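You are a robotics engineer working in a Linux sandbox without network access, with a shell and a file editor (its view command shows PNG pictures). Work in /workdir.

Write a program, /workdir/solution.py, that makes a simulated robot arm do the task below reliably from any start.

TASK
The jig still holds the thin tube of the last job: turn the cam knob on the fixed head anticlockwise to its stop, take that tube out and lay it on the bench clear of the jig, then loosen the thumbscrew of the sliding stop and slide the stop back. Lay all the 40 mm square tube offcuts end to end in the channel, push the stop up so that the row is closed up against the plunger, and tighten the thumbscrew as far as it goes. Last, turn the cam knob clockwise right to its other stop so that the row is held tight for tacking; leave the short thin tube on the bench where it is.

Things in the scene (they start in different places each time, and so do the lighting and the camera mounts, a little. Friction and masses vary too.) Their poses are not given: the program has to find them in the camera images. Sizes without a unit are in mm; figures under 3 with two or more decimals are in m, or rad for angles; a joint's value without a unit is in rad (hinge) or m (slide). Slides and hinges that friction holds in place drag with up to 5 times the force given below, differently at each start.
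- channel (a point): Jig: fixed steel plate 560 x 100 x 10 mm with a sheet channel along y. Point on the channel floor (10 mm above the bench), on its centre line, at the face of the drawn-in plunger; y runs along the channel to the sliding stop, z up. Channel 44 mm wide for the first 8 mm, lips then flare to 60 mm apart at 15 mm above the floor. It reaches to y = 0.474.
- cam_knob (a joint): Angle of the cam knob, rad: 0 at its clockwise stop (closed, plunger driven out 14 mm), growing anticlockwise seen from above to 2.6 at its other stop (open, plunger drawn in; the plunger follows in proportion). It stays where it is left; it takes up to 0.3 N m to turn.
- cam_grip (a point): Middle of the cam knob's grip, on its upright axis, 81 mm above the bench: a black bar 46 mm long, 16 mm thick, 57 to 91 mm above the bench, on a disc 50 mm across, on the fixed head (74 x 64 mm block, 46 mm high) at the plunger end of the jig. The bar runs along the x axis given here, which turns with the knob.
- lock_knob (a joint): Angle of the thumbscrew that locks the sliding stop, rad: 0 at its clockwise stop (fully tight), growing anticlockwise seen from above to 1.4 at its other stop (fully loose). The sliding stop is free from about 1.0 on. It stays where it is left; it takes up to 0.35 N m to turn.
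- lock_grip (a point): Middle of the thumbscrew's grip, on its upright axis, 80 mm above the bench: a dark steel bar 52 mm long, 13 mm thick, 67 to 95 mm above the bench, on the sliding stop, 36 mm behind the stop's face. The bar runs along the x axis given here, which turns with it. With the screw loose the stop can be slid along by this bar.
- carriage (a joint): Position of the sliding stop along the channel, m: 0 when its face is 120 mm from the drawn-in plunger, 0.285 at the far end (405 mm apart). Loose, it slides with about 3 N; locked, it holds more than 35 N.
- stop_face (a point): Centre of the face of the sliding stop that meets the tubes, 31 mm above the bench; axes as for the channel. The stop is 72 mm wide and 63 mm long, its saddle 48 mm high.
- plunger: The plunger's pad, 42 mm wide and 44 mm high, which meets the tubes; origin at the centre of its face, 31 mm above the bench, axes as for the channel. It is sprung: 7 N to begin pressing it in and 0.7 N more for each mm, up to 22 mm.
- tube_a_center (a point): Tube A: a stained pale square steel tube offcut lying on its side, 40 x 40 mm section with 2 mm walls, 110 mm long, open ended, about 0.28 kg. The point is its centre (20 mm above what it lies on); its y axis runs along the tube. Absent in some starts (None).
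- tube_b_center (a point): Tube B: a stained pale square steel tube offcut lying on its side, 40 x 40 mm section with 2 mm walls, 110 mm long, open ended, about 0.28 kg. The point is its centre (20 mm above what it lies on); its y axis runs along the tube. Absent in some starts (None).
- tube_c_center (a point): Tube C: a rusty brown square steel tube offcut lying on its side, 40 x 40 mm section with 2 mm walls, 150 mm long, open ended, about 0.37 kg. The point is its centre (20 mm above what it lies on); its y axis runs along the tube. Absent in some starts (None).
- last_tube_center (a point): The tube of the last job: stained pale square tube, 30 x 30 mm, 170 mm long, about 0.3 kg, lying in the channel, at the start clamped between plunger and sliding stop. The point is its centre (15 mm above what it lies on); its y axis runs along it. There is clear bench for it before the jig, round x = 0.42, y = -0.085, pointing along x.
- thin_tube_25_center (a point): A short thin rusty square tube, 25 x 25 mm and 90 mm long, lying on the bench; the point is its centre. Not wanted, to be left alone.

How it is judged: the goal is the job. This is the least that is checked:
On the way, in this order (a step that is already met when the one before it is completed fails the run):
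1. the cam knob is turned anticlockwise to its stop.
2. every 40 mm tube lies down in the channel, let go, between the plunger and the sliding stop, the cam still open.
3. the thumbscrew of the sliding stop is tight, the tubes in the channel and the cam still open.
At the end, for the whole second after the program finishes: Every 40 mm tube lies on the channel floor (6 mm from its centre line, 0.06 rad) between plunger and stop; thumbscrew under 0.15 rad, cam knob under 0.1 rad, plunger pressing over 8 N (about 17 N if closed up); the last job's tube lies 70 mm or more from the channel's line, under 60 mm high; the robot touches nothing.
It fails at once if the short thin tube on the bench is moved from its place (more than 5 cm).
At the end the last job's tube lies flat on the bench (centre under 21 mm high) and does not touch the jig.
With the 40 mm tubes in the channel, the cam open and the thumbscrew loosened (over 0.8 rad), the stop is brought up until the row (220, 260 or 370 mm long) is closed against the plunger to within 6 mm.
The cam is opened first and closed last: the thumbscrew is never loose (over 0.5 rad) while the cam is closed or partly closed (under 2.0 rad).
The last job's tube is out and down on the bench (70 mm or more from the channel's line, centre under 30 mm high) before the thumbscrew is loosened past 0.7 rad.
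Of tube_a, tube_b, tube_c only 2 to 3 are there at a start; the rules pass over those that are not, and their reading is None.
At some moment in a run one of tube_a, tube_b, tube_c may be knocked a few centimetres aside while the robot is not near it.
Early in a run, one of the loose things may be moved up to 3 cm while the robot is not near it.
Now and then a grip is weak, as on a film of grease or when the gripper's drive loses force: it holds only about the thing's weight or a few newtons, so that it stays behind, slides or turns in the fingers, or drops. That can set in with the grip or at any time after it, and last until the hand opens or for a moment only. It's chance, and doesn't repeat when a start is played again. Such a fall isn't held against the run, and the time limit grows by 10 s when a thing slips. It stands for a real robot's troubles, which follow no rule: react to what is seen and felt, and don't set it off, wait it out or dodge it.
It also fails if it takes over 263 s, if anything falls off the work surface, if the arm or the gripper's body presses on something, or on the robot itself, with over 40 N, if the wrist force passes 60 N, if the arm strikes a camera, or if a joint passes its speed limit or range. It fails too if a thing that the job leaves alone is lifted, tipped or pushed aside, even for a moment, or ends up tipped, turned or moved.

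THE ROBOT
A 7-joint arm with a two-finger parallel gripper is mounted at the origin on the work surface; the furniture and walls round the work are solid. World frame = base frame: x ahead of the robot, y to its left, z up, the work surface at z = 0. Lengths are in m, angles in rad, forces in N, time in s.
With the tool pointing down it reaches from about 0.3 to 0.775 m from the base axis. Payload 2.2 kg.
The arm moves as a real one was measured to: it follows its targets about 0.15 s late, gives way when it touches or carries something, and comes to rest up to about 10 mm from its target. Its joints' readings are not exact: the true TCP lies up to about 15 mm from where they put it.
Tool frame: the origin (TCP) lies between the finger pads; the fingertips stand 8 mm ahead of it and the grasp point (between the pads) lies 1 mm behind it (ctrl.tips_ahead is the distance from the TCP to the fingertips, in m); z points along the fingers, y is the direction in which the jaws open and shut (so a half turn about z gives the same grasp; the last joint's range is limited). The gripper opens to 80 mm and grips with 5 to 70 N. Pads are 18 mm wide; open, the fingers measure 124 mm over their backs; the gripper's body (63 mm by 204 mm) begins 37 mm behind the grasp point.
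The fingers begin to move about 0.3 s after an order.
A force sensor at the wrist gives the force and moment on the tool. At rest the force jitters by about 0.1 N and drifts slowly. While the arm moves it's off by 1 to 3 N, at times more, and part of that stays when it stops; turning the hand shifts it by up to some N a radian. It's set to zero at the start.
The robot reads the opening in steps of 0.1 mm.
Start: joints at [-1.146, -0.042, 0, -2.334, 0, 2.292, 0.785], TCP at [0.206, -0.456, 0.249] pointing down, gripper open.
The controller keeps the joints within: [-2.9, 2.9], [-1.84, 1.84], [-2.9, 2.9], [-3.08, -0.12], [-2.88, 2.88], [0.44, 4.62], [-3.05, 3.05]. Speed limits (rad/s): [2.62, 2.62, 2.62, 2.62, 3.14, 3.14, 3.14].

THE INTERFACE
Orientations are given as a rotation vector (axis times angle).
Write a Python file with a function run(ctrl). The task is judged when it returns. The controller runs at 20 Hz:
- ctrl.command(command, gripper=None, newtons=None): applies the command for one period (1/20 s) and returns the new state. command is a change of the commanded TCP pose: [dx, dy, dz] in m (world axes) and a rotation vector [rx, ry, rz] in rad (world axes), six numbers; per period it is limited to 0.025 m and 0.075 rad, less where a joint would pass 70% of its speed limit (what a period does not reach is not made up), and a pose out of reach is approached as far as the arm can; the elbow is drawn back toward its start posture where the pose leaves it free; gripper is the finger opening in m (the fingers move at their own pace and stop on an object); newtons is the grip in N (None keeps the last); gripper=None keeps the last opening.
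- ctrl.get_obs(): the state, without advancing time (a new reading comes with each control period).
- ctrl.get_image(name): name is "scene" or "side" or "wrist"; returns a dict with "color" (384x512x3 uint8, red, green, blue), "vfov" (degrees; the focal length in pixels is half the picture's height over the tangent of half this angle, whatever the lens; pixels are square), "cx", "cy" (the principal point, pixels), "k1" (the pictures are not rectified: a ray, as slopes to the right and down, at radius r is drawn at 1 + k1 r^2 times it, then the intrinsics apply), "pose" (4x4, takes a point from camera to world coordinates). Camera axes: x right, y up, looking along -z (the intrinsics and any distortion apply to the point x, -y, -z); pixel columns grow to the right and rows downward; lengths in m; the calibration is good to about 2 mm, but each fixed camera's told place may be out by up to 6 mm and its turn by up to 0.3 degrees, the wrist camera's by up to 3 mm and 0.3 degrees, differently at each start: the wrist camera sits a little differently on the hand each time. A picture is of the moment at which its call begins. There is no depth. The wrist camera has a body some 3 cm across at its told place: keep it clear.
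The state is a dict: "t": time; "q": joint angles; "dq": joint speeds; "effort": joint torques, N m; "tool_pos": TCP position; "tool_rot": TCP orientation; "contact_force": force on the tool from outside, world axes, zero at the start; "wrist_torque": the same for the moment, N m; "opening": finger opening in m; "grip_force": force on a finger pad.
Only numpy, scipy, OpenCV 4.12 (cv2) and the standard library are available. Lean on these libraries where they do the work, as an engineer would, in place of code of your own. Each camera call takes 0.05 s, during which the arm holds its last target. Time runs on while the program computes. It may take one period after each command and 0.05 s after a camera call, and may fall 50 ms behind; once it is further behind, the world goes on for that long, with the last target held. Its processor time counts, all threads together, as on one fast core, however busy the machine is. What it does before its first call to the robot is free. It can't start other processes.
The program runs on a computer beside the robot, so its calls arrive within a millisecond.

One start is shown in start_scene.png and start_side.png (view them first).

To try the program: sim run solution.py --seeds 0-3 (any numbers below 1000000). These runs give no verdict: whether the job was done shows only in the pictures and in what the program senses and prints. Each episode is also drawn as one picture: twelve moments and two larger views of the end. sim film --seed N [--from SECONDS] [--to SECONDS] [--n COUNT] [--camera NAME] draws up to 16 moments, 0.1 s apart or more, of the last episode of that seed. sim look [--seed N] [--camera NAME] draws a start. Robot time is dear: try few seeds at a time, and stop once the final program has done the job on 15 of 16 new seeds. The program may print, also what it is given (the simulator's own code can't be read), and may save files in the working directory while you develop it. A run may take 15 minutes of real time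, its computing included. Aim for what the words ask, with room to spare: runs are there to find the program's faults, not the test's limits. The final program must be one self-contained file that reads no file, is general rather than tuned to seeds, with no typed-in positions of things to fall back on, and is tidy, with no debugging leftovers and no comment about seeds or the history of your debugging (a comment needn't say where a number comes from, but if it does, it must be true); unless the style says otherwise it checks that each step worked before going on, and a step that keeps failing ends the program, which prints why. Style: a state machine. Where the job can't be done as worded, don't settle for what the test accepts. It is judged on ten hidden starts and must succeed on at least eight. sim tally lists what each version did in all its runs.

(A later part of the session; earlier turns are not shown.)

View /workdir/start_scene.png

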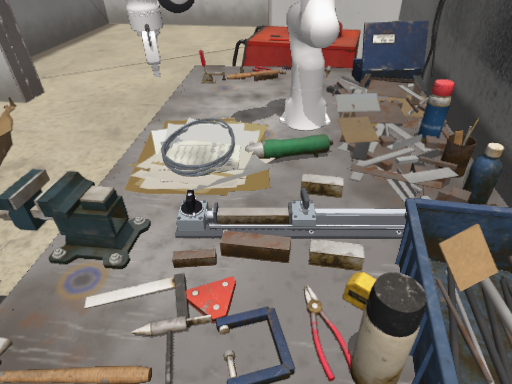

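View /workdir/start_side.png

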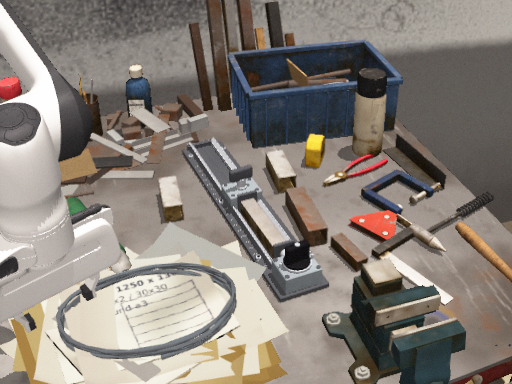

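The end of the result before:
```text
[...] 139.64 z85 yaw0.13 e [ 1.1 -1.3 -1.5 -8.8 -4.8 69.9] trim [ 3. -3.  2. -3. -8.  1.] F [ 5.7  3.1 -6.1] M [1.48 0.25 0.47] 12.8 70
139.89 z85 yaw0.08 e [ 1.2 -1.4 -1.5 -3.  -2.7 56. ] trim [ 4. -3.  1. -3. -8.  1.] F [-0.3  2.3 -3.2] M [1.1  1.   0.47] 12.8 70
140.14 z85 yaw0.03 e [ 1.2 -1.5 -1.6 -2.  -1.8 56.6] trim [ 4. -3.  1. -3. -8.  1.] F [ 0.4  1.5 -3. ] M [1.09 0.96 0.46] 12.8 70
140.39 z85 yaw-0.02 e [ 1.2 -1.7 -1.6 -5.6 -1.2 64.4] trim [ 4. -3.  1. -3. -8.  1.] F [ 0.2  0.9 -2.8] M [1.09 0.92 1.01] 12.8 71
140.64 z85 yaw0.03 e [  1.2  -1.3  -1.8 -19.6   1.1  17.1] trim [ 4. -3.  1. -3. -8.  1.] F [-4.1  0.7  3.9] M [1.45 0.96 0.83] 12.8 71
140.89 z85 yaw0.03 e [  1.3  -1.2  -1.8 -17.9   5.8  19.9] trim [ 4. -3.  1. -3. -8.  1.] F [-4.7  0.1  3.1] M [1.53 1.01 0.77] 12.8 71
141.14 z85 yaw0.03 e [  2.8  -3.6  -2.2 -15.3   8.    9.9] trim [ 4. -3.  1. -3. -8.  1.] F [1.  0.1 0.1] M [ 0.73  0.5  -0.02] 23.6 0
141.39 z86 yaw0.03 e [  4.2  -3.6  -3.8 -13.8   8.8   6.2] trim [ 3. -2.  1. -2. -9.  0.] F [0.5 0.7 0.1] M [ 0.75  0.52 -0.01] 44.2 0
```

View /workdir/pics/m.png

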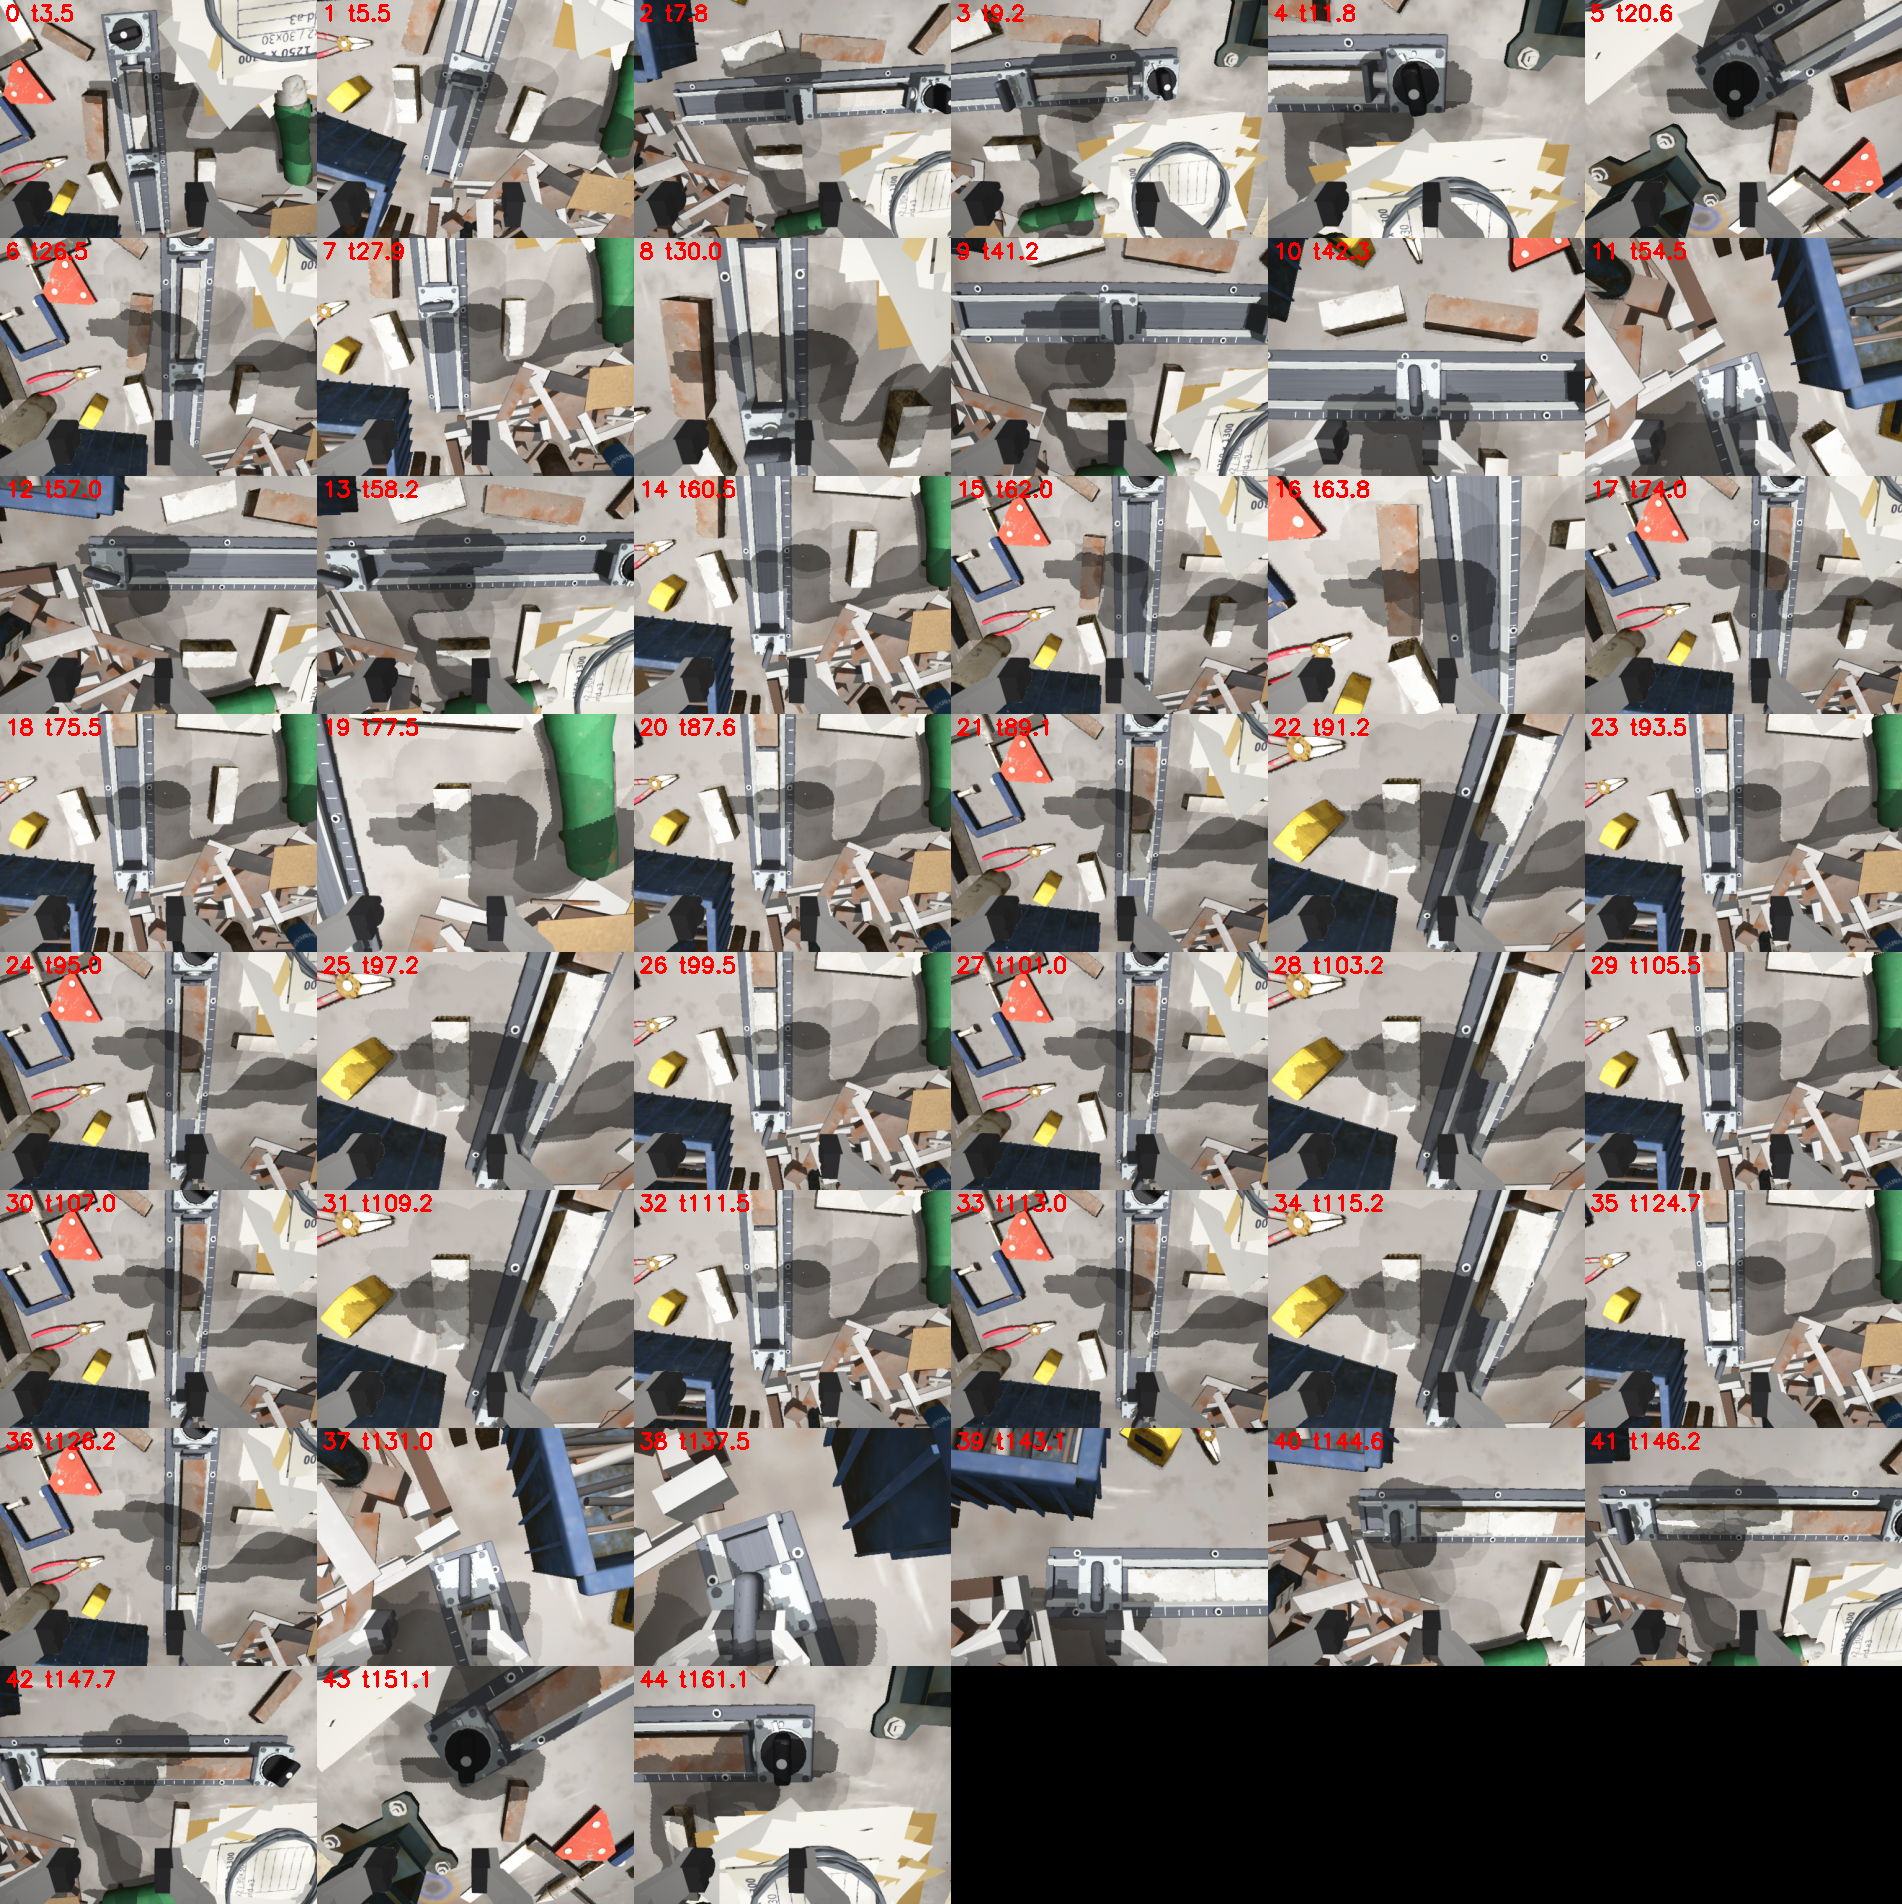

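```bash
cd /workdir/dev; cat > t6.py <<'E'
exec(open('an.py').read())
d=load('r82645');V,C=views(d);J=C.jig;tint=d['tint'];print(tint)
T=find_flat_tubes([V[20],V[21]],[PALE,RUSTY],J,tint,apply(J,(0,.24,0)),.23)
def desc(vs,t):
    a,b=face_colours(vs,t,J);return '%s %s %.3f s%.2f top %.2f n%d side %.2f %.2f'%(t.kind.name[:5],t.pose[:2,3]*1e3,tube_yaw(t),t.score,warmth(a)/tint,len(b),warmth(b)/tint if len(b) else 0,np.percentile(b[:,1],70)/np.percentile(a[:,1],70) if len(b) else 0)
for t in T:print(desc([V[20],V[21]],t))
t=[t for t in T if not in_channel(t.pose,J)][0]
for i in (22,25,28,31,34):
    print(i,desc([V[i]],fit_tube([V[i]],PALE,t.pose,J)),[(desc([V[i]],c)) for c in rectangle_candidates([V[i]],[PALE],.04,t.pose[:2,3],.045)[:1]])
for n,idx in (('r82645',(10,11,37,38,39)),('r40584',range(9,30)),('r68774',(15,18,33,34))):
  d=load(n);V,C=views(d)
  if n=='r68774': C.x[12:14]+=.005*C.jig[:2,1]
  J=C.jig
  for i in idx:
    if i>=len(V) or V[i].pose[2,3]>.34 or abs(V[i].pose[2,2])<.97:continue
    f=find_stop([V[i]],J,least=0);a=find_bar_angle([V[i]],LOCK,J,f+.036);s=[]
    for p in STOP_SCREWS:
        o=np.arange(-.008,.008,.0005);s.append(landmark_response(V[i],'screw',apply(J,p+(0,f,0))+plane_grid(o,o,0.),.0005).max())
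    print(n,i,round(f,4),round(a,2),np.array(s),V[i].project(apply(J,STOP_SCREWS+(0,f,0)))[:,1].round(),round(bar_contrast(V[i],LOCK,J@planar(0,f+.036,.081,a)),2),[round(bar_contrast(V[i],LOCK,J@planar(0,f+.036+k,.081,a)),2) for k in(-.0416,.0416)])
d=load('r82645');sheet(d,[11,22,38,39],2,1.6)
E
python3 t6.py
```

View /workdir/pics/m.png

```text
0.90680575
rusty [ 595.701 -107.112] 0.083 s0.70 top 1.41 n0 side 0.00 0.00
pale  [685.381 108.263] 0.296 s0.67 top 1.12 n106 side 1.97 0.25
pale  [586.558  31.918] 0.095 s0.65 top 1.14 n12 side 2.10 0.25
22 pale  [685.489 108.961] 0.280 s0.62 top 1.16 n36 side 2.02 0.42 ['pale  [686.381 107.263] 0.262 s0.30 top 1.15 n36 side 1.95 0.76']
25 pale  [685.612 108.828] 0.277 s0.61 top 1.16 n36 side 2.03 0.46 ['pale  [686.381 107.263] 0.262 s0.26 top 1.15 n36 side 1.91 0.73']
28 pale  [685.568 108.877] 0.281 s0.60 top 1.16 n36 side 2.04 0.48 ['pale  [686.381 107.263] 0.262 s0.25 top 1.16 n36 side 1.92 0.72']
31 pale  [685.554 108.688] 0.282 s0.60 top 1.16 n36 side 2.03 0.51 ['pale  [686.381 107.263] 0.262 s0.25 top 1.16 n36 side 1.94 0.73']
34 pale  [685.448 108.934] 0.279 s0.62 top 1.16 n36 side 2.02 0.45 ['pale  [686.381 107.263] 0.262 s0.23 top 1.15 n36 side 1.96 0.72']
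r82645 10 0.1815 0.09 [0.832 0.735 0.946 0.717] [277. 276. 205. 205.] 0.84 [np.float32(0.09), np.float32(0.05)]
r82645 11 0.4025 1.25 [0.    0.658 0.882 0.629] [284. 231. 261. 209.] 0.71 [np.float32(-0.04), np.float32(0.03)]
r82645 37 0.403 1.25 [0.884 0.691 0.808 0.637] [278. 226. 256. 205.] 0.79 [np.float32(-0.06), np.float32(-0.03)]
r82645 38 0.4095 0.21 [0.846 0.298 0.597 0.   ] [265. 180. 229. 145.] 0.12 [np.float32(0.0), np.float32(-0.01)]
r82645 39 0.367 -0.01 [0.    0.    0.927 0.73 ] [287. 287. 216. 216.] 0.74 [np.float32(-0.24), np.float32(0.03)]
r40584 10 0.181 0.07 [0.942 0.77  0.873 0.773] [276. 276. 205. 205.] 0.84 [np.float32(-0.04), np.float32(-0.04)]
r40584 11 0.3125 1.25 [0.495 0.727 0.88  0.67 ] [282. 229. 258. 206.] 0.78 [np.float32(-0.09), np.float32(-0.03)]
r40584 22 0.312 1.25 [0.458 0.752 0.875 0.733] [279. 227. 257. 206.] 0.79 [np.float32(-0.06), np.float32(-0.11)]
r40584 23 0.298 0.11 [0.656 0.562 0.602 0.   ] [269. 185. 233. 150.] 0.1 [np.float32(-0.0), np.float32(0.14)]
r40584 24 0.257 0.01 [0.938 0.752 0.856 0.752] [281. 281. 211. 211.] 0.81 [np.float32(-0.26), np.float32(-0.03)]
r68774 15 0.181 0.03 [0.    0.    0.94  0.702] [300. 300. 230. 230.] 0.63 [np.float32(0.07), np.float32(0.02)]
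r68774 18 0.3965 1.29 [0.    0.738 0.937 0.703] [289. 237. 269. 217.] 0.75 [np.float32(-0.01), np.float32(0.06)]
r68774 33 0.3955 1.31 [0.    0.732 0.671 0.711] [295. 243. 281. 229.] 0.61 [np.float32(-0.01), np.float32(0.04)]
r68774 34 0.368 1.19 [0.    0.821 0.925 0.692] [286. 237. 261. 212.] 0.79 [np.float32(0.01), np.float32(-0.02)]
```

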